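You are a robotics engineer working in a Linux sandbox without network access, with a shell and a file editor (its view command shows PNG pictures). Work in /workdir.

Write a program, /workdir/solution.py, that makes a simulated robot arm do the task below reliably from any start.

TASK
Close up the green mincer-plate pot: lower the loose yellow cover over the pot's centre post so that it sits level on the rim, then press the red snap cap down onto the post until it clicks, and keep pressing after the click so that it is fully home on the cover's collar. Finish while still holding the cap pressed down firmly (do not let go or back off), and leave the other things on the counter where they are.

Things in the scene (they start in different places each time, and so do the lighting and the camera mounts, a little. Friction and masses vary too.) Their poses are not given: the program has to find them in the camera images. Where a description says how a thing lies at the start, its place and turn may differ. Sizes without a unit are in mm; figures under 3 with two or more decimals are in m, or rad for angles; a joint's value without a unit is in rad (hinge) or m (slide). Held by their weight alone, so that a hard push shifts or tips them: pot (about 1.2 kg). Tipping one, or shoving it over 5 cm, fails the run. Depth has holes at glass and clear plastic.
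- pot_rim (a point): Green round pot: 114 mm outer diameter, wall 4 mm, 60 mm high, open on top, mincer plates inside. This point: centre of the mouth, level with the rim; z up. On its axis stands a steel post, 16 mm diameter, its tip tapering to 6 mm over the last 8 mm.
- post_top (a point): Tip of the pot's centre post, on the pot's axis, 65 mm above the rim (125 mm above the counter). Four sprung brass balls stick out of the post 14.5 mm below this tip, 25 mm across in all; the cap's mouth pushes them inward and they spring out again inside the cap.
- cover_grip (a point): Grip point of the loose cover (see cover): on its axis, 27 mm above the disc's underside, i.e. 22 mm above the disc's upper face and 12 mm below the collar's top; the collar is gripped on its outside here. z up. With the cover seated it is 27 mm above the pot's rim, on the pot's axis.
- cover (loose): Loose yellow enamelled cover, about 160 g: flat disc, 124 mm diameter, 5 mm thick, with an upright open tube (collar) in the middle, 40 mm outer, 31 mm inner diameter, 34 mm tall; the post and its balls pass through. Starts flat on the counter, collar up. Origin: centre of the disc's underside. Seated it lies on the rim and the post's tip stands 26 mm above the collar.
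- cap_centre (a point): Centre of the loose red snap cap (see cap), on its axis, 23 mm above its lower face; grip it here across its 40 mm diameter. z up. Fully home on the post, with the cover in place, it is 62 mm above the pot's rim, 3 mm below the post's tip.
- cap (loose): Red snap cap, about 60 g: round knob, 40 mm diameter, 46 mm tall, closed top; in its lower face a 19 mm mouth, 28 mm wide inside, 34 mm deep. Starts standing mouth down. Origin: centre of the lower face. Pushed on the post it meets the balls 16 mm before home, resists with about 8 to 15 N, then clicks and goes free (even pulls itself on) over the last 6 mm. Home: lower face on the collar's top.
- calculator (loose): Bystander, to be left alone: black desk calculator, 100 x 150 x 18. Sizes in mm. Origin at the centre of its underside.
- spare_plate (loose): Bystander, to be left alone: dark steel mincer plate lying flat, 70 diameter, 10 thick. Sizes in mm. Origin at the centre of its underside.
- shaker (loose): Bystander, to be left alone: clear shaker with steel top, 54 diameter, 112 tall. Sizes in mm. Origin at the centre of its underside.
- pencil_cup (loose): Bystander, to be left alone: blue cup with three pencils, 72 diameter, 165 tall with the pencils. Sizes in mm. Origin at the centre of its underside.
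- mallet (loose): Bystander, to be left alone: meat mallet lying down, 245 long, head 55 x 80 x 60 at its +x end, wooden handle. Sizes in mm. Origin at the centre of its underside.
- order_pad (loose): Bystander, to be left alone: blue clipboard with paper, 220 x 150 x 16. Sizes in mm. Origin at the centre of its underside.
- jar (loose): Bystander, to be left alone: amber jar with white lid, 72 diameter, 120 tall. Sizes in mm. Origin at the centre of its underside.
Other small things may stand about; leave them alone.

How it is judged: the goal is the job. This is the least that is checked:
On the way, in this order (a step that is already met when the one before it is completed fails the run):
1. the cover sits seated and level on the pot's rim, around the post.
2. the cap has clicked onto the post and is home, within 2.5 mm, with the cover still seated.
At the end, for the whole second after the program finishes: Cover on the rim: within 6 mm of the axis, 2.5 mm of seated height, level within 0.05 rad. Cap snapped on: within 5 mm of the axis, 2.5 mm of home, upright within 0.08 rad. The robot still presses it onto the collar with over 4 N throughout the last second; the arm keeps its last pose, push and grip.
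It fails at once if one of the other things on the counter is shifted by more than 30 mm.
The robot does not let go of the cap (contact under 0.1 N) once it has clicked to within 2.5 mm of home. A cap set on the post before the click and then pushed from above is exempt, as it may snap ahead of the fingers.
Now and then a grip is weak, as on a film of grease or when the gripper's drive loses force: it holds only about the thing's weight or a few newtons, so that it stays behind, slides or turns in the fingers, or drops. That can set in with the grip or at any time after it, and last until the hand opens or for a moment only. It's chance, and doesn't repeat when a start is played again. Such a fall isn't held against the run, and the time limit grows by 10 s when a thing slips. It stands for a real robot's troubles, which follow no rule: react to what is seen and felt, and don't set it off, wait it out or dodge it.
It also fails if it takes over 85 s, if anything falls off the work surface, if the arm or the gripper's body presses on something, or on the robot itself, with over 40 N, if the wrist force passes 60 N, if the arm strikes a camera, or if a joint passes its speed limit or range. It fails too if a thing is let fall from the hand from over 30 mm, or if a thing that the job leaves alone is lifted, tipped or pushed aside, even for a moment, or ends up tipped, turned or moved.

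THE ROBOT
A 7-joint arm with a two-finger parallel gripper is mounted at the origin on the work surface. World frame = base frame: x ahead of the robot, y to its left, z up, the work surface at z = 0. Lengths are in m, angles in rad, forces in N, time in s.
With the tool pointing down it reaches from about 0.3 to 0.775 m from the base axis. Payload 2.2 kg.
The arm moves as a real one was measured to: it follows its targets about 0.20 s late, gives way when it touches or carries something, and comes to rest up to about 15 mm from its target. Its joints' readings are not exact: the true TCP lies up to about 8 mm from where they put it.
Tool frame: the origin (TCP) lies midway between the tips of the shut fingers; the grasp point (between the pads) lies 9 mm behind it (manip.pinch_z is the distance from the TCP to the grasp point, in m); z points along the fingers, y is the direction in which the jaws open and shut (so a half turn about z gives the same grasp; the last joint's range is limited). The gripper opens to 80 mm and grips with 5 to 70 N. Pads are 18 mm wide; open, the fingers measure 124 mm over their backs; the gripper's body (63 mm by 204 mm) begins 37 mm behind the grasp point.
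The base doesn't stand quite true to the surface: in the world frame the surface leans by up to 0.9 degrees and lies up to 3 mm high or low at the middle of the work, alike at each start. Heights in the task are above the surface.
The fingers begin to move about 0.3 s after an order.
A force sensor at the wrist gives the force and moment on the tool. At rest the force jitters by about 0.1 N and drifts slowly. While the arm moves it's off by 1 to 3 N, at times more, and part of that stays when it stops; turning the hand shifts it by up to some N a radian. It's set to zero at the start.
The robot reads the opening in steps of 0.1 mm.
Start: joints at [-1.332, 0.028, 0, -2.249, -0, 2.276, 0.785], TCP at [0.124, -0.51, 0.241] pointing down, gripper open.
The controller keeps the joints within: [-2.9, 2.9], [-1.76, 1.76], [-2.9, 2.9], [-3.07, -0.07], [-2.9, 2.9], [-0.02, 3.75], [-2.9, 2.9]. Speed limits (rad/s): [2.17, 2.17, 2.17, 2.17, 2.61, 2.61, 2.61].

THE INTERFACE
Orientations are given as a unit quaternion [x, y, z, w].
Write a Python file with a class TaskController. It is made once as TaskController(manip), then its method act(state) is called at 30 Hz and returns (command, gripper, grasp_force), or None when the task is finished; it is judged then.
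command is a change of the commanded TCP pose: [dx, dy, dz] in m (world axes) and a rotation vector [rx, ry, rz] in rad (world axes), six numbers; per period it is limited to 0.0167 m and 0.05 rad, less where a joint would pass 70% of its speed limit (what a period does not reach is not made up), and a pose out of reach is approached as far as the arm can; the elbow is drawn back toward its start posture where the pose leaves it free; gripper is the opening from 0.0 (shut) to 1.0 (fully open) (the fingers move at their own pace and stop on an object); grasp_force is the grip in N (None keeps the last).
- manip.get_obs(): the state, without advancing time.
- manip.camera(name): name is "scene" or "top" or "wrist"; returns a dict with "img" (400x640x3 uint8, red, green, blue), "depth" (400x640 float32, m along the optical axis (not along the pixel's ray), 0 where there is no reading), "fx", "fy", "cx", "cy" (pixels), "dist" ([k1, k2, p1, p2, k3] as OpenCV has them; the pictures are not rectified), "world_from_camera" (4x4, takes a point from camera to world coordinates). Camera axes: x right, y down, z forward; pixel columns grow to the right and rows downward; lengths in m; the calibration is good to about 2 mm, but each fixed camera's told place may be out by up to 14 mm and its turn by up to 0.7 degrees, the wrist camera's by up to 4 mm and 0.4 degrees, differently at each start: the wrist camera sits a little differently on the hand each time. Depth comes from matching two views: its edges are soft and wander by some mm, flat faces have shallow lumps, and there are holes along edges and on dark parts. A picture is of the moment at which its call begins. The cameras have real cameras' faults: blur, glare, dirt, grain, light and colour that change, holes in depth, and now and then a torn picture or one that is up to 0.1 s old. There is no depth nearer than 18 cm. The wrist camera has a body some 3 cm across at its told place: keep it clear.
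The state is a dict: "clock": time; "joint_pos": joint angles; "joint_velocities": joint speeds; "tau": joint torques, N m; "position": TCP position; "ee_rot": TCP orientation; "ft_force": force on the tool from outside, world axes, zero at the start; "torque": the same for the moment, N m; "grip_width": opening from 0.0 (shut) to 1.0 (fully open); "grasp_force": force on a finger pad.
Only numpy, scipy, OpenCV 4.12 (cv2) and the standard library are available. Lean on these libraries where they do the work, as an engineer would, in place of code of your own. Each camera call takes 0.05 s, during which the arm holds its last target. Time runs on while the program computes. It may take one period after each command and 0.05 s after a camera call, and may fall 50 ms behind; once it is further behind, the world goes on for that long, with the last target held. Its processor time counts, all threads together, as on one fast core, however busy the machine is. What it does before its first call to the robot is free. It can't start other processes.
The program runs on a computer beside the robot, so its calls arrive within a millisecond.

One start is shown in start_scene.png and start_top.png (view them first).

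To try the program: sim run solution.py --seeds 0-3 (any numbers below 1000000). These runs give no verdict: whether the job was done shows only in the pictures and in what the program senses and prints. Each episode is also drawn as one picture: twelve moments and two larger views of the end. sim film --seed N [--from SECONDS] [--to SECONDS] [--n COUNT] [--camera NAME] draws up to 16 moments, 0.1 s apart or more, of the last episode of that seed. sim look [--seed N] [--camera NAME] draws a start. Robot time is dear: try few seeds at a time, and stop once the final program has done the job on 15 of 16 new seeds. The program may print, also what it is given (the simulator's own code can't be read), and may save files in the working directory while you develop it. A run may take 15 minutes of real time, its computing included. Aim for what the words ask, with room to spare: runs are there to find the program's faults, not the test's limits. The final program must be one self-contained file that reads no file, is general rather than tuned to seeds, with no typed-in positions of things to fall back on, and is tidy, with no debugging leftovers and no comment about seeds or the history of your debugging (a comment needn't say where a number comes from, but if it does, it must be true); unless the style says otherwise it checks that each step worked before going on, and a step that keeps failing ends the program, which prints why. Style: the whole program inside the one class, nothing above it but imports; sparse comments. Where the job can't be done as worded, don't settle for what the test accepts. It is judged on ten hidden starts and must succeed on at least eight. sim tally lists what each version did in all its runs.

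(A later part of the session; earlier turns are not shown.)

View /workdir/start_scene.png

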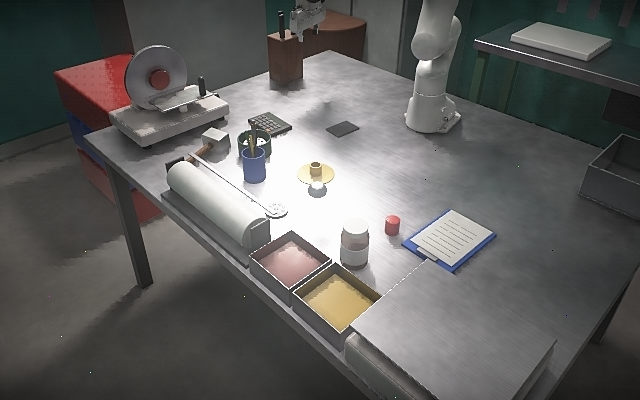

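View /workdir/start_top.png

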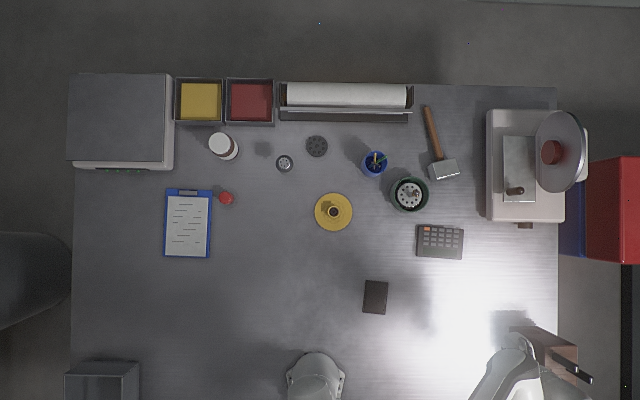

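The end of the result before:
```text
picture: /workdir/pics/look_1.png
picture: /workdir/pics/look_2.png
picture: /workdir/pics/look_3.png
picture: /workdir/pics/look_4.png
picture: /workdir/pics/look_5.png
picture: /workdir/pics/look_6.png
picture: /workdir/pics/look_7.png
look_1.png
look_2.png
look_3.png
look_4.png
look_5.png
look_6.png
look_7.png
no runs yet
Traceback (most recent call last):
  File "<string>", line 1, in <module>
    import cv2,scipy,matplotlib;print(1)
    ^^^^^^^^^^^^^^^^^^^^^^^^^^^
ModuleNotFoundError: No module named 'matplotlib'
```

```bash
cd /workdir; python3 -c "
import cv2,numpy as np
I=[cv2.imread(f'pics/look_{i}.png') for i in range(1,8)];print([i.shape for i in I])
I.append(I[0]*0)
cv2.imwrite('m.png',np.vstack([np.hstack(I[i:i+2]) for i in range(0,8,2)]))"
```

View /workdir/m.png

```text
[(400, 640, 3), (400, 640, 3), (400, 640, 3), (400, 640, 3), (400, 640, 3), (400, 640, 3), (400, 640, 3)]
```

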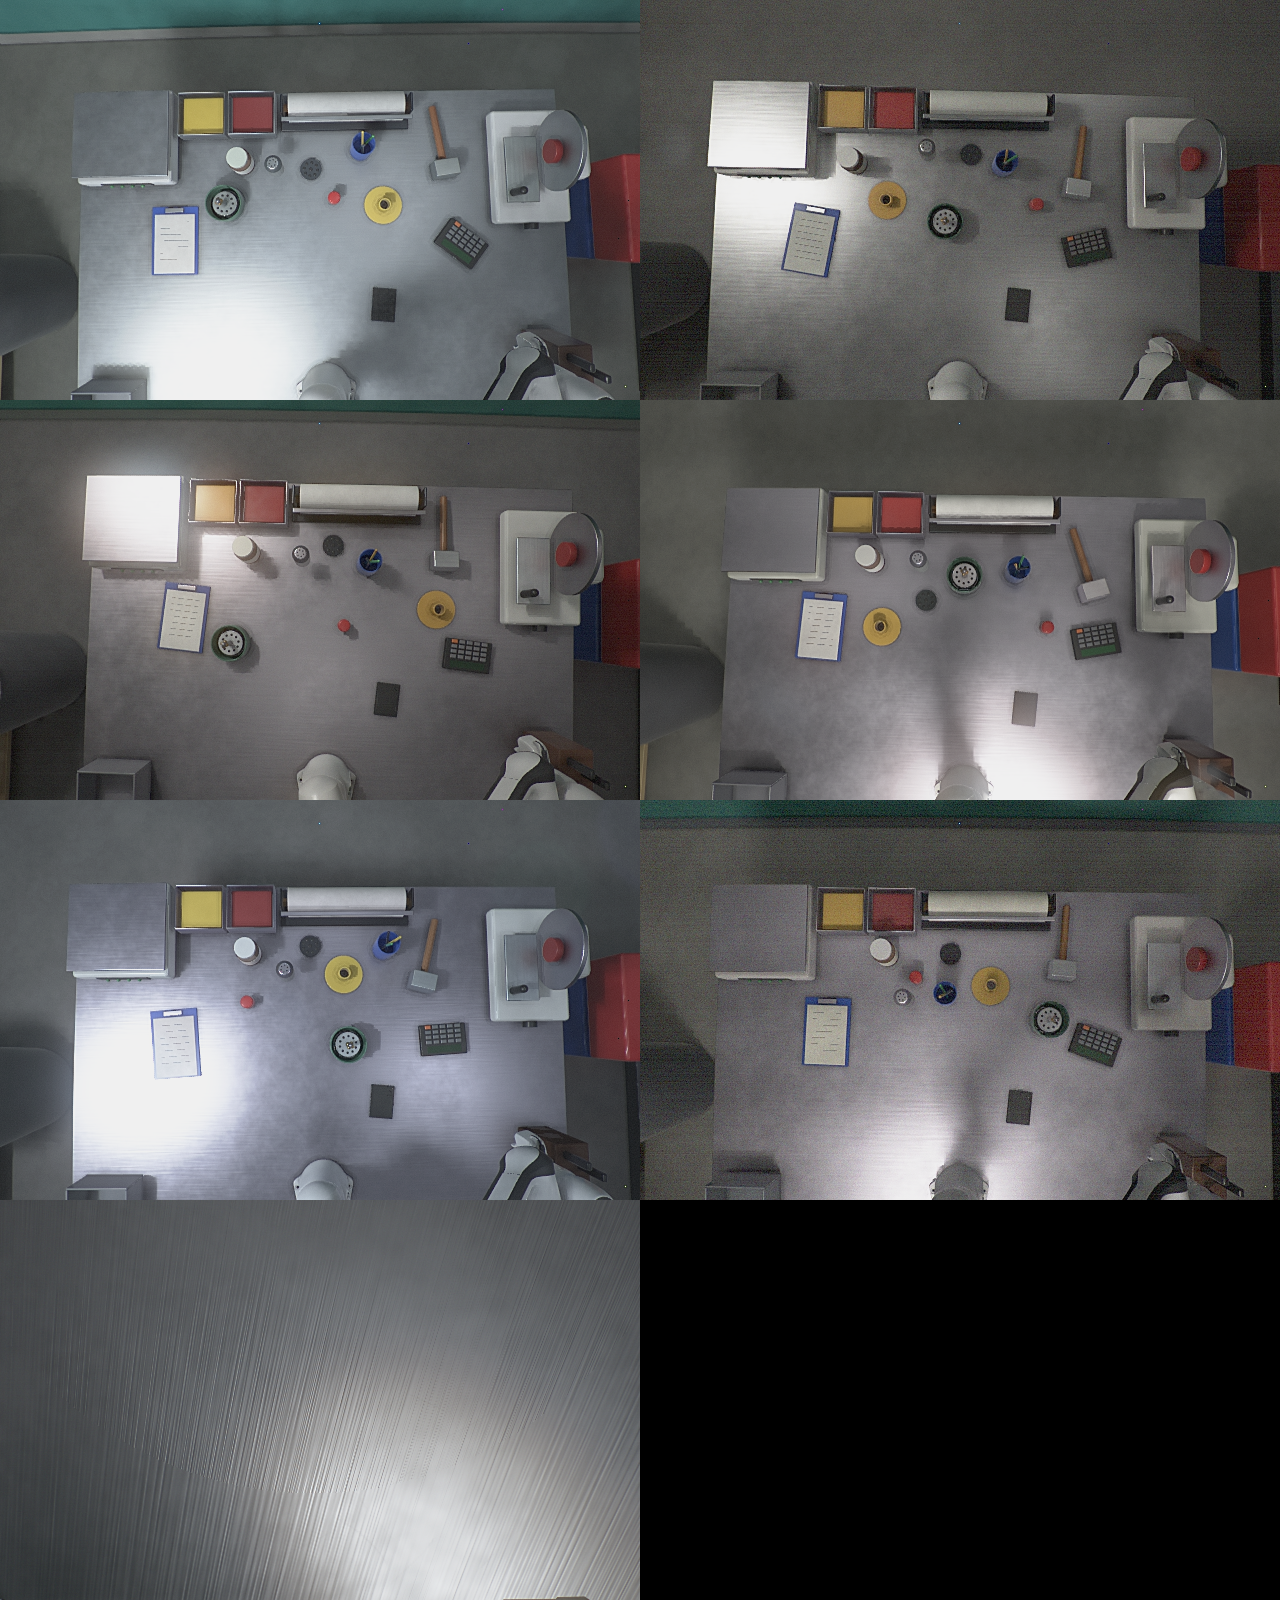

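```bash
cd /workdir; mkdir -p d; cat > dump.py <<'E'
import numpy as np, pickle, os, time
class TaskController:
    def __init__(s,m): s.m=m
    def act(s,st):
        D={n:[s.m.camera(n) for _ in range(3)] for n in('top','scene','wrist')}
        D['st']=st
        f='d/s_%d.pkl'%time.time_ns()
        pickle.dump(D,open(f,'wb')); print(f, s.m.pinch_z)
        return None
E
time sim run dump.py --seeds 0-7; python3 -c "
import pickle,glob,numpy as np
np.set_printoptions(precision=4,suppress=True)
for f in sorted(glob.glob('d/s_*'))[:2]:
  D=pickle.load(open(f,'rb'));print(D['st'])
  for n in('top','scene','wrist'): print(n,{k:v for k,v in D[n][0].items() if k not in('img','depth')})
"
```

```text
seed 0: ran (1.75 s)
  peaks (forces smoothed over 0.04 s; joint_speed as a share of its limit): {'wrist_N': 0.04, 'joint_speed': 0.0}
  printed:
    d/s_1799188133034298898.pkl 0.0088
seed 1: ran (1.75 s)
  peaks (forces smoothed over 0.04 s; joint_speed as a share of its limit): {'wrist_N': 0.04, 'joint_speed': 0.0}
  printed:
    d/s_1799188131873839317.pkl 0.0088
seed 2: ran (1.75 s)
  peaks (forces smoothed over 0.04 s; joint_speed as a share of its limit): {'wrist_N': 0.04, 'joint_speed': 0.0}
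  printed:
    d/s_1799188131646388471.pkl 0.0088
seed 3: ran (1.75 s)
  peaks (forces smoothed over 0.04 s; joint_speed as a share of its limit): {'wrist_N': 0.04, 'joint_speed': 0.0}
  printed:
    d/s_1799188131726416406.pkl 0.0088
seed 4: ran (1.75 s)
  peaks (forces smoothed over 0.04 s; joint_speed as a share of its limit): {'wrist_N': 0.04, 'joint_speed': 0.0}
  printed:
    d/s_1799188137795297084.pkl 0.0088
seed 5: ran (1.75 s)
  peaks (forces smoothed over 0.04 s; joint_speed as a share of its limit): {'wrist_N': 0.04, 'joint_speed': 0.0}
  printed:
    d/s_1799188137698241960.pkl 0.0088
seed 6: ran (1.75 s)
  peaks (forces smoothed over 0.04 s; joint_speed as a share of its limit): {'wrist_N': 0.04, 'joint_speed': 0.0}
  printed:
    d/s_1799188138300936924.pkl 0.0088
seed 7: ran (1.75 s)
  peaks (forces smoothed over 0.04 s; joint_speed as a share of its limit): {'wrist_N': 0.04, 'joint_speed': 0.0}
  printed:
    d/s_1799188139912439428.pkl 0.0088
8 run
{'clock': 0.0, 'joint_pos': array([-1.3321,  0.0292,  0.0001, -2.2486, -0.    ,  2.2762,  0.7854]), 'joint_velocities': array([ 0.0013,  0.0009,  0.0012, -0.0011,  0.001 ,  0.0003,  0.0001]), 'tau': array([ -0.1268, -29.5289,  -0.0932,  20.9093,   0.4763,   2.2841,
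         0.0192]), 'position': array([ 0.1242, -0.51  ,  0.2404]), 'ee_rot': array([ 0.7863, -0.6178, -0.0006, -0.0005]), 'ft_force': array([0., 0., 0.]), 'torque': array([ 0.0006,  0.0033, -0.0018]), 'grasp_force': 0.0, 'grip_width': 1.000136645962733}
top {'fx': 385.92777777777775, 'fy': 385.7611111111111, 'cx': 319.6722222222222, 'cy': 204.13333333333333, 'dist': array([-0.0074, -0.0532, -0.0006,  0.    ,  0.0362]), 'world_from_camera': array([[ 0.0131, -0.9967,  0.0804,  0.481 ],
       [-0.9995, -0.0155, -0.0289,  0.0398],
       [ 0.03  , -0.08  , -0.9963,  1.2656],
       [ 0.    ,  0.    ,  0.    ,  1.    ]])}
scene {'fx': 492.4, 'fy': 492.4, 'cx': 318.6, 'cy': 160.5, 'dist': array([ 0.16, -0.22,  0.  ,  0.  ,  0.  ]), 'world_from_camera': array([[-0.7103,  0.4128, -0.5701,  1.4379],
       [ 0.7034,  0.387 , -0.5962,  0.9243],
       [-0.0254, -0.8245, -0.5653,  0.9351],
       [ 0.    ,  0.    ,  0.    ,  1.    ]])}
wrist {'fx': 608.6, 'fy': 608.6, 'cx': 311.6, 'cy': 203.0, 'dist': array([0.0161, 0.    , 0.    , 0.    , 0.    ]), 'world_from_camera': array([[-0.9714, -0.222 , -0.0846,  0.1398],
       [-0.2376,  0.9056,  0.3512, -0.585 ],
       [-0.0014,  0.3613, -0.9325,  0.3332],
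       [ 0.    ,  0.    ,  0.    ,  1.    ]])}
{'clock': 0.0, 'joint_pos': array([-1.3321,  0.0292,  0.0001, -2.2486,  0.    ,  2.2762,  0.7854]), 'joint_velocities': array([ 0.0002,  0.0013, -0.0005, -0.0006, -0.    , -0.0015, -0.0001]), 'tau': array([ -0.1228, -29.5272,  -0.0911,  20.9057,   0.4762,   2.2864,
         0.0243]), 'position': array([ 0.1242, -0.51  ,  0.2404]), 'ee_rot': array([ 0.7863, -0.6178, -0.0006, -0.0005]), 'ft_force': array([0., 0., 0.]), 'torque': array([-0.0017, -0.0023, -0.0036]), 'grasp_force': 0.0, 'grip_width': 1.000136645962733}
top {'fx': 385.92777777777775, 'fy': 385.7611111111111, 'cx': 319.6722222222222, 'cy': 204.13333333333333, 'dist': array([-0.0074, -0.0532, -0.0006,  0.    ,  0.0362]), 'world_from_camera': array([[ 0.0237, -0.9986,  0.0467,  0.4931],
       [-0.9997, -0.0238, -0.0007,  0.0235],
       [ 0.0018, -0.0466, -0.9989,  1.265 ],
       [ 0.    ,  0.    ,  0.    ,  1.    ]])}
scene {'fx': 492.4, 'fy': 492.4, 'cx': 318.6, 'cy': 160.5, 'dist': array([ 0.16, -0.22,  0.  ,  0.  ,  0.  ]), 'world_from_camera': array([[-0.7139,  0.4057, -0.5708,  1.4397],
       [ 0.7   ,  0.3921, -0.5969,  0.9107],
       [-0.0184, -0.8257, -0.5639,  0.9371],
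       [ 0.    ,  0.    ,  0.    ,  1.    ]])}
wrist {'fx': 608.6, 'fy': 608.6, 'cx': 311.6, 'cy': 203.0, 'dist': array([0.0161, 0.    , 0.    , 0.    , 0.    ]), 'world_from_camera': array([[-0.9714, -0.222 , -0.0846,  0.1399],
       [-0.2376,  0.9056,  0.3512, -0.585 ],
       [-0.0014,  0.3613, -0.9325,  0.3332],
       [ 0.    ,  0.    ,  0.    ,  1.    ]])}

real	0m14.440s
user	0m0.031s
sys	0m0.000s
```

```bash
cd /workdir; i=0; for t in 3034298898 1873839317 1646388471 1726416406 7795297084 7698241960 8300936924 9912439428; do mv d/s_179918813$t.pkl d/s$i.pkl; i=$((i+1)); done
python3 -c "
import pickle,glob,numpy as np,cv2
from scipy.spatial.transform import Rotation as R
np.set_printoptions(precision=4,suppress=True)
rows=[]
for i in (0,2,6,7):
  D=pickle.load(open(f'd/s{i}.pkl','rb'));st=D['st']
  T=np.eye(4);T[:3,:3]=R.from_quat(st['ee_rot']).as_matrix();T[:3,3]=st['position']
  if i<3:print(T,np.linalg.inv(T)@D['wrist'][0]['world_from_camera'])
  c=D['top'][0];u,v=np.meshgrid(np.arange(640.),np.arange(400.))
  K=np.array([[c['fx'],0,c['cx']],[0,c['fy'],c['cy']],[0,0,1]])
  r=cv2.undistortPoints(np.dstack([u,v]).reshape(-1,1,2),K,c['dist']).reshape(400,640,2)
  P=np.dstack([r,np.ones((400,640))])*c['depth'][...,None];W=c['world_from_camera'];P=P@W[:3,:3].T+W[:3,3]
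  z=cv2.applyColorMap(np.clip((P[...,2]+.03)/.18*255,0,255).astype('u1'),cv2.COLORMAP_TURBO);z[c['depth']==0]=0
  rows.append(cv2.resize(np.hstack([c['img'][100:280,140:500,::-1],z[100:280,140:500]]),None,fx=2,fy=2,interpolation=0))
cv2.imwrite('m.png',np.vstack(rows))
"
```

View /workdir/m.png

```text
[[ 0.2366 -0.9716 -0.0004  0.1242]
 [-0.9716 -0.2366  0.0016 -0.51  ]
 [-0.0016 -0.     -1.      0.2404]
 [ 0.      0.      0.      1.    ]] [[ 0.0011 -0.933  -0.3598  0.0764]
 [ 1.      0.0015 -0.0009  0.0025]
 [ 0.0014 -0.3598  0.933  -0.0929]
 [ 0.      0.      0.      1.    ]]
[[ 0.2366 -0.9716 -0.0004  0.1242]
 [-0.9716 -0.2366  0.0016 -0.51  ]
 [-0.0016 -0.     -1.      0.2404]
 [ 0.      0.      0.      1.    ]] [[ 0.0011 -0.933  -0.3598  0.0764]
 [ 1.      0.0015 -0.0009  0.0025]
 [ 0.0014 -0.3598  0.933  -0.0929]
 [ 0.      0.      0.      1.    ]]
```

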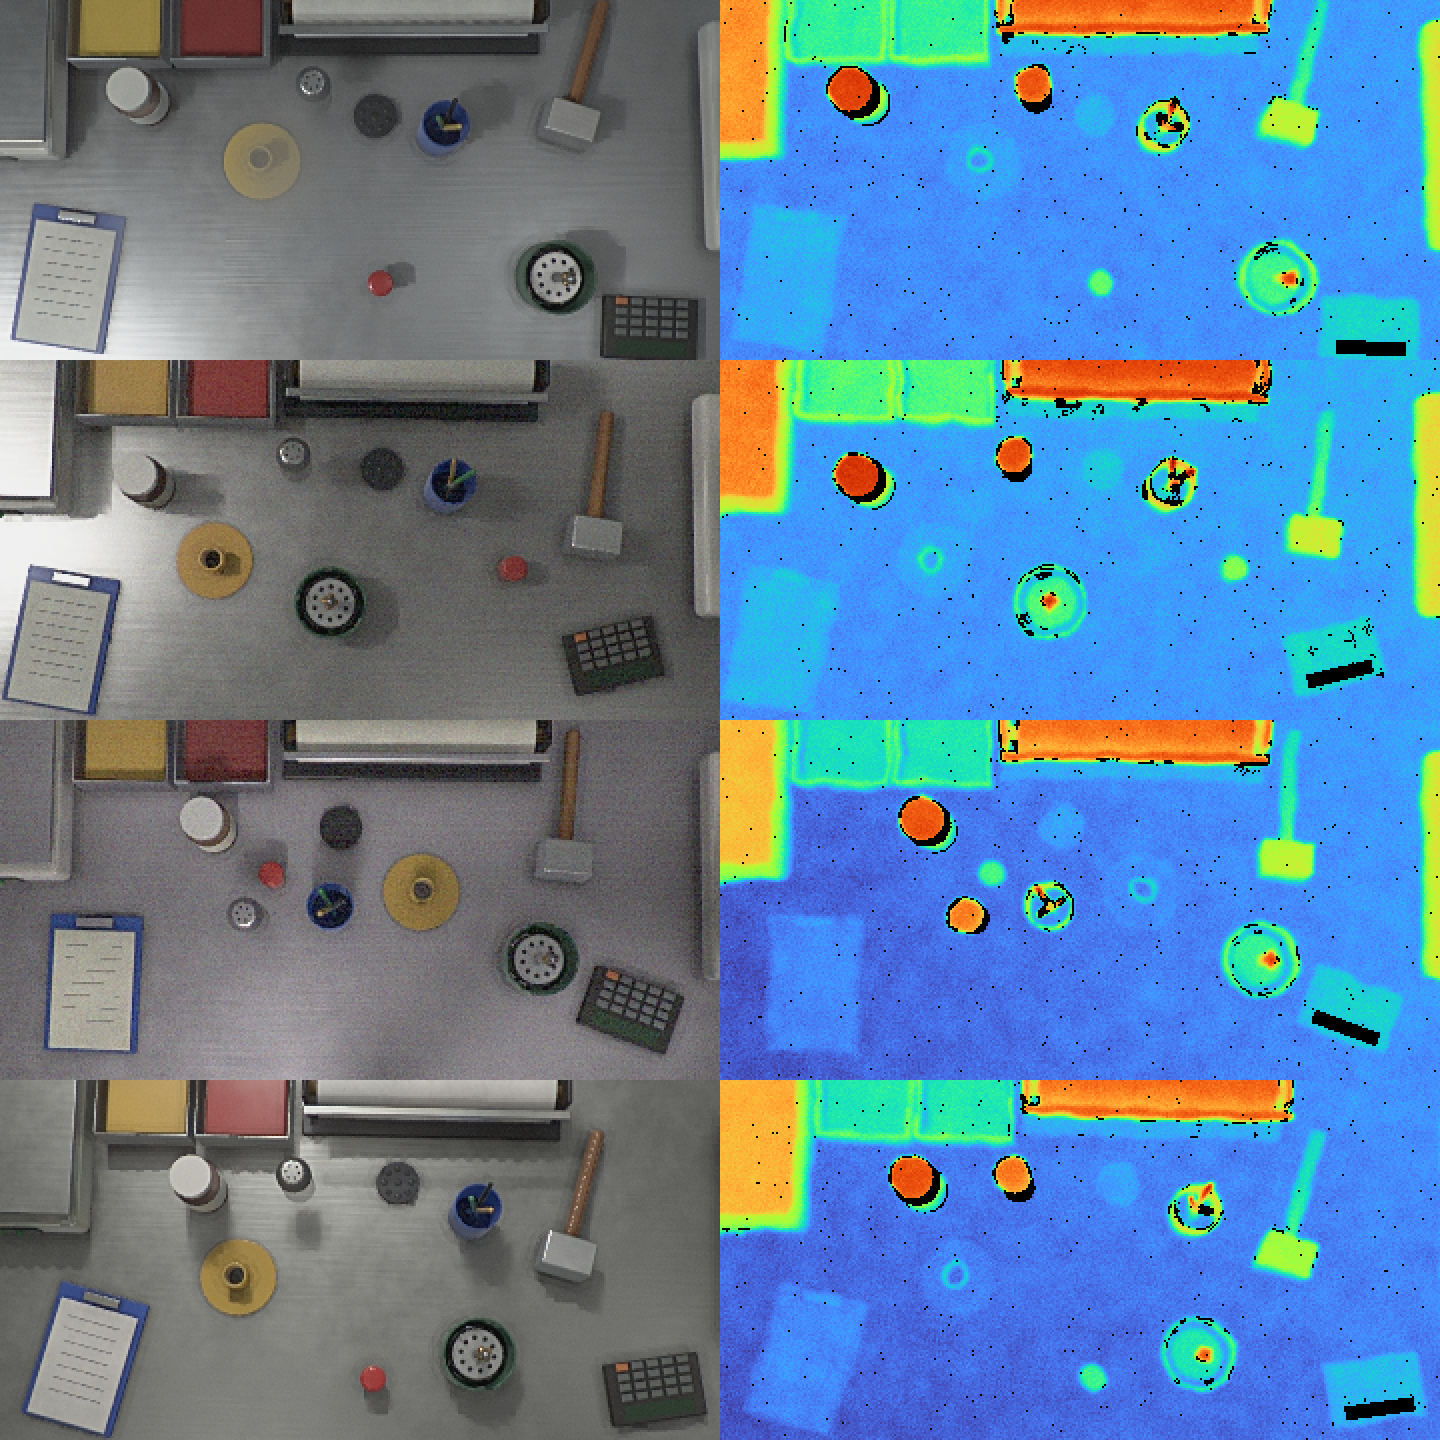

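```bash
cd /workdir; cat > base.py <<'E'
import cv2
import numpy as np
from scipy.spatial.transform import Rotation
import pickle,time

class Base:
    CELL = 0.0025
    CORNER = np.array([0.15, -0.65])
    SHAPE = (320, 520)
    def __init__(self, manip):
        self.manip = manip
        self.log=[];self.shots=[]
        self.steps=self.job()
        self.opening=1.;self.grip=40.
    def act(self,state):
        self.state=state
        self.pos=np.array(state['position']);self.rot=Rotation.from_quat(state['ee_rot'])
        r=next(self.steps,None)
        self.log.append(dict(state,cmd=self.cmd.copy()))
        if r is None:
            f='d/e_%d.pkl'%time.time_ns();print(f);pickle.dump((self.log,self.shots),open(f,'wb'))
        return r
    @staticmethod
    def rays(cam, pixels):
        k = np.array([[cam["fx"], 0, cam["cx"]], [0, cam["fy"], cam["cy"]], [0, 0, 1]])
        flat = cv2.undistortPoints(np.asarray(pixels, float).reshape(-1, 1, 2), k, np.asarray(cam["dist"], float))
        return np.c_[flat[:, 0], np.ones(len(flat))] @ cam["world_from_camera"][:3, :3].T
    def survey(self, cams):
        cam=cams[0]
        img=np.median([c['img'] for c in cams],axis=0)
        depth=np.median([c['depth'] for c in cams],axis=0)
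        v,u=np.nonzero(depth>0)
        pts=self.rays(cam,np.c_[u,v])*depth[v,u,None]+cam['world_from_camera'][:3,3]
        cell=np.floor((pts[:,:2]-self.CORNER)/self.CELL).astype(int)
        keep=np.all((cell>=0)&(cell<self.SHAPE),axis=1)&(pts[:,2]>-0.06)
        pts,cell,rgb=pts[keep],cell[keep],img[v,u][keep]
        A=np.c_[pts[:,:2],np.ones(len(pts))];h=pts[:,2]-np.median(pts[pts[:,2]<.04,2])
        for band in(.02,.01,.005,.004):
            f=abs(h)<band;h=pts[:,2]-A@np.linalg.lstsq(A[f],pts[f,2],rcond=None)[0]
        r,g,b=(rgb/(rgb.max(1,keepdims=True)+10)).T
        idx=np.ravel_multi_index(cell.T,self.SHAPE)
        def share(val,r0,r1):
            n=int(r1/self.CELL)+1
            d=np.hypot(*np.mgrid[-n:n+1,-n:n+1])*self.CELL
            k=((d>=r0)&(d<=r1)).astype('f4')
            s,c=(cv2.filter2D(np.bincount(idx,w,np.prod(self.SHAPE)).reshape(self.SHAPE).astype('f4'),-1,k) for w in(val,None))
            return s/np.maximum(c,.2*k.sum())
        yellow=np.clip((np.minimum(r,g*1.2)-b-.05)/.15,0,1)*(h<.04)
        red=np.clip((r-np.maximum(g,b)-.05)/.2,0,1)*(g-b<.15)
        green=np.clip((g-np.maximum(r,b))/.08,0,1)
        S=dict(cover=share(yellow*(h<.02),.025,.06)-share(yellow,.066,.08)+.3*share(h>.012,.014,.021)-share(h>.02,.03,.06),
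          cap=.5*share(red,0,.018)+share(abs(h-.046)<.012,0,.016)*share(h<.022,.028,.04)-share(red,.028,.04),
          pot=share((h>.02)&(h<.075),.02,.056)*share(h<.025,.064,.075)+.5*share(h>.08,0,.01)*share(h<.075,.025,.05)+.5*share(green,.048,.06))
        out={}
        for n,s in S.items():
            i=np.unravel_index(s.argmax(),s.shape);s2=s.copy();cv2.circle(s2,(int(i[1]),int(i[0])),30,-9,-1)
            j=np.unravel_index(s2.argmax(),s.shape)
            out[n]=self.CORNER+(np.array(i)+.5)*self.CELL
            print(n,out[n].round(3),s.max().round(2),s2.max().round(2),self.CORNER+np.array(j)*self.CELL)
        self.cloud=np.c_[pts[:,:2],h]
        return out
    @staticmethod
    def down(yaw): return Rotation.from_euler('xz',[np.pi,yaw])
    def send(self,p,yaw=None):
        yaw=self.yaw if yaw is None else yaw
        d=np.r_[p-self.cmd,0,0,yaw-self.yaw];self.cmd=np.array(p);self.yaw=yaw
        return d,self.opening,self.grip
    def move(self,p,yaw=None,v=.35):
        yaw=self.yaw if yaw is None else yaw
        p0,y0=self.cmd.copy(),self.yaw
        n=int(30*max(.4,1.6*np.linalg.norm(p-p0)/v,1.6*abs(yaw-y0)/1.3))
        for i in range(1,n+1):
            s=.5-.5*np.cos(np.pi*i/n);yield self.send(p0+(p-p0)*s,y0+(yaw-y0)*s)
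    def wait(self,t):
        for _ in range(int(t*30)): yield self.send(self.cmd)
E
cat > t1.py <<'E'
from base import *
Base.job=lambda s:None
for i in range(8):
    D=pickle.load(open(f'd/s{i}.pkl','rb'));t=time.process_time();Base(None).survey(D['top']);print(i,time.process_time()-t)
E
python3 t1.py
cp base.py ex1.py; cat >> ex1.py <<'E'
class TaskController(Base):
    def shot(s,tag):
        s.shots.append((tag,s.state,s.manip.camera('wrist')))
        print(tag,round(s.state['clock'],1),((s.pos-s.cmd)*1e3).round(1),((s.rot*s.down(s.yaw).inv()).as_rotvec()).round(4),s.state['ft_force'].round(1))
    def job(s):
        s.cmd=s.pos.copy();s.yaw=-1.332
        P=s.survey([s.manip.camera('top') for _ in range(3)])
        for n,z in(('pot',.25),('cover',.21),('cap',.21)):
            a=np.arctan2(P[n][1],P[n][0])
            for dy,dz in ((0,0),(1.5,0),(-1.5,0),(-1.5,-.05)) if n=='pot' else ((0,0),):
                y=a+dy
                yield from s.move(np.r_[P[n]+.025*np.array([np.cos(y),np.sin(y)]),z+dz],y)
                yield from s.wait(.8); s.shot((n,P[n]))
        for d in np.r_[np.eye(3),-np.eye(3)]:
            for i in range(45): yield s.send(s.cmd+d*.02/45)
            yield from s.wait(.5)
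        s.opening=0
        yield from s.move(np.array([.33,0.05,.21]));yield from s.wait(.8);s.shot(('shut',None))
        yield from s.move(np.array([.33,0.05,.03]));yield from s.wait(.5)
        f0=s.state['ft_force'][2]
        while s.state['ft_force'][2]-f0<20 and s.cmd[2]>-.06: yield s.send(s.cmd-[0,0,.0005])
        yield from s.wait(1.5)
        yield from s.move(np.array([.33,0.05,.03]),v=.04)
E
sim run ex1.py --seeds 0,2
```

```text
cover [0.659 0.161] 1.25 0.3 [ 0.46 -0.03]
cap [ 0.461 -0.029] 1.47 0.64 [0.8275 0.165 ]
pot [ 0.464 -0.306] 1.67 0.83 [ 0.7075 -0.1325]
0 0.7224805599999999
cover [ 0.561 -0.181] 1.27 0.3 [ 0.5825 -0.02  ]
cap [ 0.584 -0.019] 1.49 0.54 [0.8125 0.19  ]
pot [0.576 0.336] 1.64 0.67 [ 0.7525 -0.1175]
1 0.59438339
cover [0.594 0.244] 1.26 0.33 [ 0.5875 -0.2475]
cap [ 0.586 -0.244] 1.5 0.51 [0.835 0.175]
pot [0.529 0.051] 1.56 0.85 [ 0.7225 -0.1475]
2 0.590734399
cover [ 0.544 -0.359] 1.28 0.3 [ 0.4875 -0.06  ]
cap [ 0.484 -0.054] 1.5 0.45 [0.82 0.16]
pot [0.421 0.311] 1.65 0.67 [ 0.6975 -0.14  ]
3 0.5878439900000001
cover [0.499 0.284] 1.29 0.29 [ 0.5    -0.2575]
cap [ 0.501 -0.251] 1.49 0.47 [0.8175 0.1725]
pot [0.669 0.011] 1.69 0.85 [ 0.69   -0.1625]
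4 0.5839098700000003
cover [ 0.661 -0.076] 1.27 0.3 [0.575 0.24 ]
cap [0.574 0.236] 1.5 0.55 [0.8225 0.1725]
pot [ 0.431 -0.084] 1.47 0.62 [ 0.64  -0.335]
5 0.5938804200000001
cover [ 0.636 -0.104] 1.28 0.31 [0.5   0.415]
cap [0.659 0.139] 1.49 0.46 [0.815  0.1575]
pot [ 0.526 -0.291] 1.5 0.62 [ 0.7025 -0.335 ]
6 0.6085044699999997
cover [0.584 0.226] 1.27 0.3 [0.43   0.0025]
cap [0.431 0.004] 1.49 0.45 [ 0.68  -0.315]
pot [ 0.471 -0.164] 1.68 0.83 [ 0.7025 -0.155 ]
7 0.5980747900000001
seed 0: ran (39.11 s, 0.24 s of it while the program computed)
  peaks (forces smoothed over 0.04 s; joint_speed as a share of its limit): {'wrist_N': 10.43, 'joint_speed': 0.6}
  printed:
    cover [0.659 0.161] 1.25 0.3 [ 0.46 -0.03]
    cap [ 0.461 -0.029] 1.47 0.64 [0.8275 0.165 ]
    pot [ 0.464 -0.306] 1.67 0.83 [ 0.7075 -0.1325]
    ('pot', array([ 0.46375, -0.30625])) 3.0 [-2.   2.6 -2.6] [ 0.0014 -0.0127  0.0001] [-4.1 -0.8 -0.1]
    ('pot', array([ 0.46375, -0.30625])) 5.7 [ 5.1 -3.2 -4.9] [-0.0038  0.0076 -0.0114] [-6.3 -8.6 -0.1]
    ('pot', array([ 0.46375, -0.30625])) 10.2 [ 3.6 -4.3 -5. ] [-0.0073  0.0123  0.0194] [ 3.5 -2.2 -0.2]
    ('pot', array([ 0.46375, -0.30625])) 11.5 [-2.4 -0.1 -3.2] [0.0002 0.0224 0.0191] [ 3.4 -2.1 -0.8]
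    ('cover', array([0.65875, 0.16125])) 15.2 [-2.5 -2.2 -3.1] [-0.008  -0.0102 -0.0112] [-7.2 -4.4 -0.1]
    ('cap', array([ 0.46125, -0.02875])) 17.3 [ 2.4 -1.9 -3.4] [-0.0151  0.0212 -0.0059] [-6.1 -2.9 -0.1]
    ('shut', None) 30.9 [ 2.4 -1.6 -1.8] [-0.0135  0.0071  0.0191] [-6.1 -3.   0.1]
    d/e_1799188223806877107.pkl
seed 2: ran (41.97 s, 0.23 s of it while the program computed)
  peaks (forces smoothed over 0.04 s; joint_speed as a share of its limit): {'wrist_N': 15.53, 'joint_speed': 0.6}
  printed:
    cover [0.594 0.244] 1.26 0.33 [ 0.5875 -0.2475]
    cap [ 0.586 -0.244] 1.5 0.51 [0.835 0.175]
    pot [0.529 0.051] 1.56 0.85 [ 0.7225 -0.1475]
    ('pot', array([0.52875, 0.05125])) 4.4 [-3.  -0.  -2.8] [ 0.0082 -0.0092  0.0014] [-0.3  1.5  0.4]
    ('pot', array([0.52875, 0.05125])) 7.1 [ 6.3 -0.7 -4.9] [-0.0133  0.0015 -0.0099] [-2.4  1.3 -0. ]
    ('pot', array([0.52875, 0.05125])) 11.6 [ 5.5 -2.3 -5.1] [-0.0124  0.0038  0.0189] [ 0.2 -0.3 -0. ]
    ('pot', array([0.52875, 0.05125])) 12.9 [-1.9 -2.2 -3. ] [-0.0109  0.0178  0.0193] [ 0.1 -0.2  0.2]
    ('cover', array([0.59375, 0.24375])) 15.9 [-3.1 -2.1 -2.2] [ 0.0003 -0.0095 -0.0134] [-1.   2.6  0.2]
    ('cap', array([ 0.58625, -0.24375])) 19.1 [-3.1  1.5 -2.1] [-0.0094 -0.0058 -0.0009] [-0.3  1.2 -0. ]
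    ('shut', None) 33.8 [ 2.9 -2.5 -2.3] [-0.0109  0.011   0.0161] [-0.4  1.1  0. ]
    d/e_1799188225106632680.pkl
seed 0 drawn, picture: /workdir/pics/film_10_0.png
seed 2 drawn, picture: /workdir/pics/film_10_2.png
2 run
```

```bash
cd /workdir; mv d/e_1799188223806877107.pkl d/e0.pkl; mv d/e_1799188225106632680.pkl d/e2.pkl; cat > t2.py <<'E'
import pickle,numpy as np,cv2
from scipy.spatial.transform import Rotation as R
np.set_printoptions(precision=1,suppress=True,linewidth=200)
rows=[]
for s,ids in((0,(0,4,5,6)),(2,(0,4,5))):
  L,S=pickle.load(open(f'd/e{s}.pkl','rb'))
  for i in ids:
    c=S[i][2];z=cv2.applyColorMap(np.clip((c['depth']-.18)/.2*255,0,255).astype('u1'),cv2.COLORMAP_TURBO)
    rows.append(c['img'][...,::-1])
    if s==0 and i<6:rows.append(z)
cv2.imwrite('m.png',np.vstack([np.hstack(rows[i:i+2]) for i in range(0,10,2)]))
for l in L[::7]:
  if l['clock']>19: print('%.1f'%l['clock'],l['cmd']*1e3,l['position']*1e3,(l['position']-l['cmd'])*1e3,l['ft_force'],R.from_quat(l['ee_rot']).as_matrix()[:2,2]*1e3)
E
python3 t2.py
```

View /workdir/m.png

```text
19.1 [ 609.8 -253.3  210. ] [ 606.2 -251.8  207.9] [-3.6  1.5 -2.1] [-0.3  1.2 -0. ] [ 5.8 -9.4]
19.4 [ 612.9 -253.3  210. ] [ 606.9 -251.3  208.1] [-6.   2.  -1.9] [-0.2  1.1 -0.1] [ 7.9 -4.9]
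19.6 [ 616.  -253.3  210. ] [ 609.6 -250.6  208.6] [-6.4  2.8 -1.4] [-0.4  1.2 -0.2] [ 9.9 -1.4]
19.8 [ 619.1 -253.3  210. ] [ 612.8 -250.2  208.5] [-6.4  3.1 -1.5] [0.1 1.  0. ] [11.3  1.8]
20.1 [ 622.2 -253.3  210. ] [ 616.  -250.   208.4] [-6.3  3.3 -1.6] [-0.2  1.2  0. ] [12.5  4.8]
20.3 [ 625.3 -253.3  210. ] [ 619.1 -250.   208.4] [-6.3  3.3 -1.6] [-0.2  1.2 -0.5] [12.9  6.1]
20.5 [ 628.4 -253.3  210. ] [ 622.1 -250.1  208.4] [-6.3  3.3 -1.6] [-0.4  1.1 -0.5] [12.9  6.5]
20.8 [ 629.3 -253.3  210. ] [ 625.2 -250.1  208.4] [-4.2  3.3 -1.6] [0.  1.5 0.1] [12.8  6.5]
21.0 [ 629.3 -253.3  210. ] [ 626.5 -250.3  208. ] [-2.9  3.1 -2. ] [ 0.   1.1 -0.1] [12.5  6.4]
21.2 [ 629.3 -251.6  210. ] [ 626.6 -250.5  208.1] [-2.7  1.  -1.9] [-0.2  1.4 -0. ] [12.4  6.4]
21.4 [ 629.3 -248.5  210. ] [ 627.2 -249.   208. ] [-2.1 -0.5 -2. ] [-0.3  1.1 -0.1] [12.3  6.7]
21.7 [ 629.3 -245.3  210. ] [ 628.3 -246.   207.9] [-1.  -0.6 -2.1] [-0.5  1.   0.6] [12.1  6.9]
21.9 [ 629.3 -242.2  210. ] [ 629.3 -243.4  207.8] [-0.  -1.1 -2.2] [0.3 0.5 0.3] [12.   7.1]
22.1 [ 629.3 -239.1  210. ] [ 630.3 -240.8  207.8] [ 1.  -1.7 -2.2] [-0.   0.9  0.7] [12.   7.4]
22.4 [ 629.3 -236.   210. ] [ 631.2 -238.3  207.7] [ 1.9 -2.3 -2.3] [0.6 0.7 0.5] [12.   7.8]
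22.6 [ 629.3 -233.3  210. ] [ 632.2 -235.8  207.7] [ 2.8 -2.4 -2.3] [0.  0.4 0.2] [12.   8.3]
22.9 [ 629.3 -233.3  210. ] [ 632.9 -233.8  207.7] [ 3.5 -0.5 -2.3] [-0.2  1.  -0. ] [12.   8.6]
23.1 [ 629.3 -233.3  210. ] [ 632.9 -233.7  207.7] [ 3.6 -0.4 -2.3] [0. 1. 0.] [11.8  8.2]
23.3 [ 629.3 -233.3  213.1] [ 633.  -233.6  207.7] [ 3.6 -0.2 -5.4] [-0.1  1.   0.3] [11.6  7.8]
23.6 [ 629.3 -233.3  216.2] [ 633.  -233.4  207.6] [ 3.7 -0.  -8.6] [-0.1  0.9  0.2] [11.3  7.5]
23.8 [ 629.3 -233.3  219.3] [ 632.8 -233.2  208.3] [  3.4   0.2 -11. ] [-0.1  1.   0.6] [10.5  7.5]
24.0 [ 629.3 -233.3  222.4] [ 632.4 -232.8  211.4] [  3.    0.5 -11. ] [0.1 0.8 0.1] [10.5  7.4]
24.2 [ 629.3 -233.3  225.6] [ 631.9 -232.6  214.7] [  2.5   0.7 -10.9] [0.2 1.1 0. ] [10.5  7.5]
24.5 [ 629.3 -233.3  228.7] [ 631.7 -232.6  217.8] [  2.4   0.8 -10.9] [0.1 1.  0.4] [10.5  7.6]
24.7 [ 629.3 -233.3  230. ] [ 631.7 -232.6  220.8] [ 2.4  0.8 -9.2] [-0.   0.6 -0.3] [10.5  7.7]
24.9 [ 629.3 -233.3  230. ] [ 631.7 -232.6  222.3] [ 2.3  0.8 -7.7] [0.1 1.  0.3] [10.7  7.6]
25.2 [ 628.  -233.3  230. ] [ 631.6 -232.6  222.3] [ 3.6  0.8 -7.7] [0.1 0.9 0.1] [10.5  7.7]
25.4 [ 624.9 -233.3  230. ] [ 631.4 -233.   222.3] [ 6.6  0.3 -7.7] [-0.  1. -0.] [10.5  7.5]
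25.6 [ 621.8 -233.3  230. ] [ 631.  -234.2  223. ] [ 9.2 -0.8 -7. ] [-0.1  1.1  0.3] [10.7  7.2]
25.9 [ 618.7 -233.3  230. ] [ 629.7 -234.9  223.6] [11.1 -1.6 -6.4] [ 0.5  1.  -0. ] [10.2  7.2]
26.1 [ 615.6 -233.3  230. ] [ 626.6 -234.9  223.7] [11.  -1.5 -6.3] [0.1 0.5 0.2] [7.1 8.2]
26.4 [ 612.4 -233.3  230. ] [ 623.  -234.7  224. ] [10.6 -1.3 -6. ] [ 0.   1.  -0.2] [3.9 9.3]
26.6 [ 609.3 -233.3  230. ] [ 619.4 -234.5  224.2] [10.  -1.1 -5.8] [ 0.1  0.4 -0.7] [ 0.5 10.5]
26.8 [ 609.3 -233.3  230. ] [ 616.1 -234.2  224.5] [ 6.8 -0.9 -5.5] [-0.3  0.7  0.5] [-2.3 11.5]
27.1 [ 609.3 -233.3  230. ] [ 615.2 -233.9  224.7] [ 5.9 -0.5 -5.3] [-0.1  0.9  0.1] [-2.9 11.9]
27.3 [ 609.3 -236.   230. ] [ 615.1 -233.9  224.7] [ 5.7  2.1 -5.3] [ 0.1  1.  -0.1] [-3.2 11.9]
27.5 [ 609.3 -239.1  230. ] [ 614.2 -236.   224.7] [ 4.9  3.1 -5.3] [ 0.1  1.1 -0. ] [-3.3 11.5]
27.8 [ 609.3 -242.2  230. ] [ 613.2 -238.9  224.7] [ 3.8  3.4 -5.3] [0.  1.6 0.1] [-3.4 11.2]
28.0 [ 609.3 -245.3  230. ] [ 612.2 -241.3  224.7] [ 2.9  4.  -5.3] [0.3 1.3 0.1] [-3.5 10.8]
28.2 [ 609.3 -248.5  230. ] [ 611.2 -243.8  224.7] [ 1.9  4.7 -5.3] [0.3 0.9 0.2] [-3.7 10.4]
28.4 [ 609.3 -251.6  230. ] [ 610.2 -246.3  224.7] [ 0.9  5.3 -5.3] [ 0.4  1.3 -0.1] [-3.8 10. ]
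28.7 [ 609.3 -253.3  230. ] [ 609.2 -248.8  224.7] [-0.2  4.5 -5.3] [0.8 1.1 0. ] [-3.8  9.8]
28.9 [ 609.3 -253.3  230. ] [ 608.5 -250.4  224.7] [-0.8  3.  -5.3] [0.2 1.1 0.3] [-3.8  9.9]
29.1 [ 609.3 -253.3  229.1] [ 608.5 -250.4  224.7] [-0.8  2.9 -4.5] [0.4 1.2 0.3] [-3.9  9.8]
29.4 [ 609.3 -253.3  226. ] [ 608.5 -250.4  224.7] [-0.8  2.9 -1.3] [0.3 1.  0.2] [-3.9  9.6]
29.6 [ 609.3 -253.3  222.9] [ 608.6 -250.3  224.6] [-0.8  3.   1.8] [0.3 1.1 0.2] [-4.   9.5]
29.9 [ 609.3 -253.3  219.8] [ 608.4 -250.2  223.5] [-1.   3.1  3.7] [-0.  1.  0.] [-5.7 10.1]
30.1 [ 609.3 -253.3  216.7] [ 608.  -250.1  220.4] [-1.4  3.2  3.7] [-0.1  0.6 -0.2] [-9.6 11.7]
30.3 [ 609.3 -253.3  213.6] [ 608.3 -250.3  217.4] [-1.   3.   3.8] [ 0.3  0.9 -0.1] [-10.4  11.9]
30.6 [ 609.3 -253.3  210.4] [ 608.7 -250.5  214.4] [-0.6  2.8  4. ] [0.  1.3 0. ] [-10.4  11.8]
30.8 [ 609.3 -253.3  210. ] [ 608.9 -250.6  211.4] [-0.4  2.7  1.4] [-0.1  1.  -0.1] [-10.6  11.8]
31.0 [ 609.3 -253.3  210. ] [ 609.  -250.6  210.7] [-0.4  2.7  0.7] [0.1 0.9 0. ] [-10.7  11.8]
31.2 [ 603.9 -247.4  210. ] [ 609.  -250.6  210.7] [ 5.1 -3.2  0.7] [0.1 0.8 0.1] [-10.6  11.8]
31.5 [ 578.9 -220.3  210. ] [ 606.8 -246.1  205.9] [ 28.  -25.8  -4.1] [ 0.4  0.8 -0.5] [-11.   14.3]
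31.7 [ 537.2 -175.   210. ] [ 588.7 -223.1  200.4] [ 51.5 -48.1  -9.6] [0.6 0.7 0.5] [-13.9  21.9]
31.9 [ 485.3 -118.7  210. ] [ 552.7 -176.2  201.6] [ 67.4 -57.6  -8.4] [-0.   0.6 -1.4] [-19.   26.2]
32.2 [431.  -59.7 210. ] [ 502.  -115.9  203.2] [ 71.  -56.2  -6.8] [ 0.7  3.  -1. ] [-28.5  23.9]
32.4 [382.6  -7.1 210. ] [444.9 -55.3 204.2] [ 62.3 -48.2  -5.8] [0.4 1.7 0.9] [-39.    8.1]
32.6 [347.4  31.1 210. ] [392.5  -2.  205.2] [ 45.1 -33.   -4.8] [-1.2  0.9 -1.9] [-41.4   0.7]
32.9 [330.9  49.  210. ] [354.7  33.8 206.1] [ 23.9 -15.3  -3.9] [-1.8  1.9 -1.3] [-29.5  -5.1]
33.1 [330.  50. 210.] [336.2  47.5 207.1] [ 6.2 -2.5 -2.9] [-0.5  1.5 -0.7] [-15.6  -9.2]
33.4 [330.  50. 210.] [333.   47.3 207.8] [ 3.  -2.7 -2.2] [0. 1. 0.] [-10.8 -11.1]
33.6 [330.  50. 210.] [332.9  47.3 207.7] [ 2.9 -2.7 -2.3] [-0.2  1.2 -0.1] [-10.9 -11.1]
33.9 [330.   50.  206.9] [332.8  47.7 207.7] [ 2.8 -2.3  0.8] [-0.3  1.1 -0.1] [-10.9 -10.6]
34.1 [330.   50.  154.4] [331.5  47.5 204.1] [ 1.5 -2.5 49.7] [0.9 2.3 2.1] [ -8.5 -10.2]
34.3 [330.  50.  75.] [329.4  45.9 161.3] [-0.6 -4.1 86.3] [-0.2  0.8  3. ] [18. -6.]
34.6 [330.   50.   30.8] [325.4  45.5  90.2] [-4.6 -4.5 59.4] [-0.9  3.6 -0.2] [ 20.  -20.7]
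34.8 [330.  50.  30.] [321.2  45.8  39.5] [-8.8 -4.2  9.5] [ 1.4  0.1 -0.6] [-8.5 -4.2]
35.0 [330.  50.  30.] [324.7  47.2  29.2] [-5.3 -2.8 -0.8] [-0.4  1.2 -0.8] [-17.4   0.6]
35.3 [330.   50.   27.5] [326.1  48.4  29.6] [-3.9 -1.6  2.1] [-0.   1.1  0. ] [-14.7   0.4]
35.5 [330.  50.  24.] [326.5  47.8  29.4] [-3.5 -2.2  5.4] [-0.1  1.2 -0.1] [-12.6  -1.2]
35.7 [330.   50.   20.5] [325.8  47.8  26.8] [-4.2 -2.2  6.3] [ 0.3  1.1 -0.4] [-11.8  -1.3]
36.0 [330.  50.  17.] [325.5  47.8  23.4] [-4.5 -2.2  6.4] [ 0.   1.1 -0.2] [-12.   -1.1]
36.2 [330.   50.   13.5] [325.6  47.9  19.9] [-4.4 -2.1  6.4] [ 0.1  1.5 -0. ] [-12.1  -1. ]
36.4 [330.  50.  10.] [325.6  47.9  16.4] [-4.4 -2.1  6.4] [-0.4  0.9 -0.3] [-12.1  -1. ]
36.7 [330.   50.    6.5] [325.6  48.   13. ] [-4.4 -2.   6.5] [0.  0.9 0.5] [-12.2  -0.9]
36.9 [330.  50.   3.] [325.6  48.1   9.5] [-4.4 -1.9  6.5] [ 0.1  1.2 -0.3] [-12.2  -0.9]
37.1 [330.   50.   -0.5] [325.6  48.2   6.1] [-4.4 -1.8  6.6] [0.7 1.3 0.1] [-12.2  -0.8]
37.4 [330.  50.  -4.] [325.6  48.4   2.6] [-4.4 -1.6  6.6] [-0.1  2.   0.3] [-12.3  -0.5]
37.6 [330.   50.   -7.5] [325.6  48.6  -0.8] [-4.4 -1.4  6.7] [0.4 1.  0.4] [-12.4  -0.2]
37.8 [330.  50.  -8.] [325.7  48.6  -1.6] [-4.3 -1.4  6.4] [-3.9  0.4  9.3] [-11.1  -0.6]
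38.1 [330.  50.  -8.] [325.7  48.6  -1.6] [-4.3 -1.4  6.4] [-4.6  0.  10.7] [-11.1  -0.9]
38.3 [330.  50.  -8.] [325.6  48.7  -1.6] [-4.4 -1.3  6.4] [-5.5 -0.2 12.7] [-11.2  -1. ]
38.5 [330.  50.  -8.] [325.6  48.7  -1.6] [-4.4 -1.3  6.4] [-5.5 -0.2 13.6] [-11.   -1.1]
38.8 [330.  50.  -8.] [325.6  48.7  -1.6] [-4.4 -1.3  6.4] [-5.6 -0.1 14. ] [-10.8  -1.1]
39.0 [330.  50.  -8.] [325.6  48.7  -1.6] [-4.4 -1.3  6.4] [-5.8 -0.2 14.6] [-10.6  -1.2]
39.2 [330.   50.   -7.6] [325.6  48.7  -1.6] [-4.4 -1.3  6. ] [-5.7 -0.2 14.6] [-10.5  -1.3]
39.5 [330.   50.   -3.6] [325.6  48.7  -1.6] [-4.4 -1.3  2. ] [-5.3  0.3 12.1] [-10.4  -1.5]
39.7 [330.   50.    3.9] [325.7  48.7  -1.5] [-4.3 -1.3 -5.4] [-4.3  0.9  6.3] [-10.2  -1.5]
39.9 [330.  50.  13.] [327.   49.4  -0.3] [ -3.   -0.6 -13.3] [-0.6  1.3 -0.3] [-6.6 -0.5]
40.2 [330.   50.   21.6] [330.8  51.9   6. ] [  0.8   1.9 -15.6] [-0.2  0.6 -0.7] [0.1 0.4]
40.4 [330.   50.   27.8] [333.9  52.6  14.5] [  3.9   2.6 -13.2] [ 0.9  1.1 -0.5] [ 1.5 -0.1]
40.6 [330.  50.  30.] [334.1  52.3  21.2] [ 4.1  2.3 -8.8] [-0.   1.2 -0.1] [ 2.1 -0.1]
```

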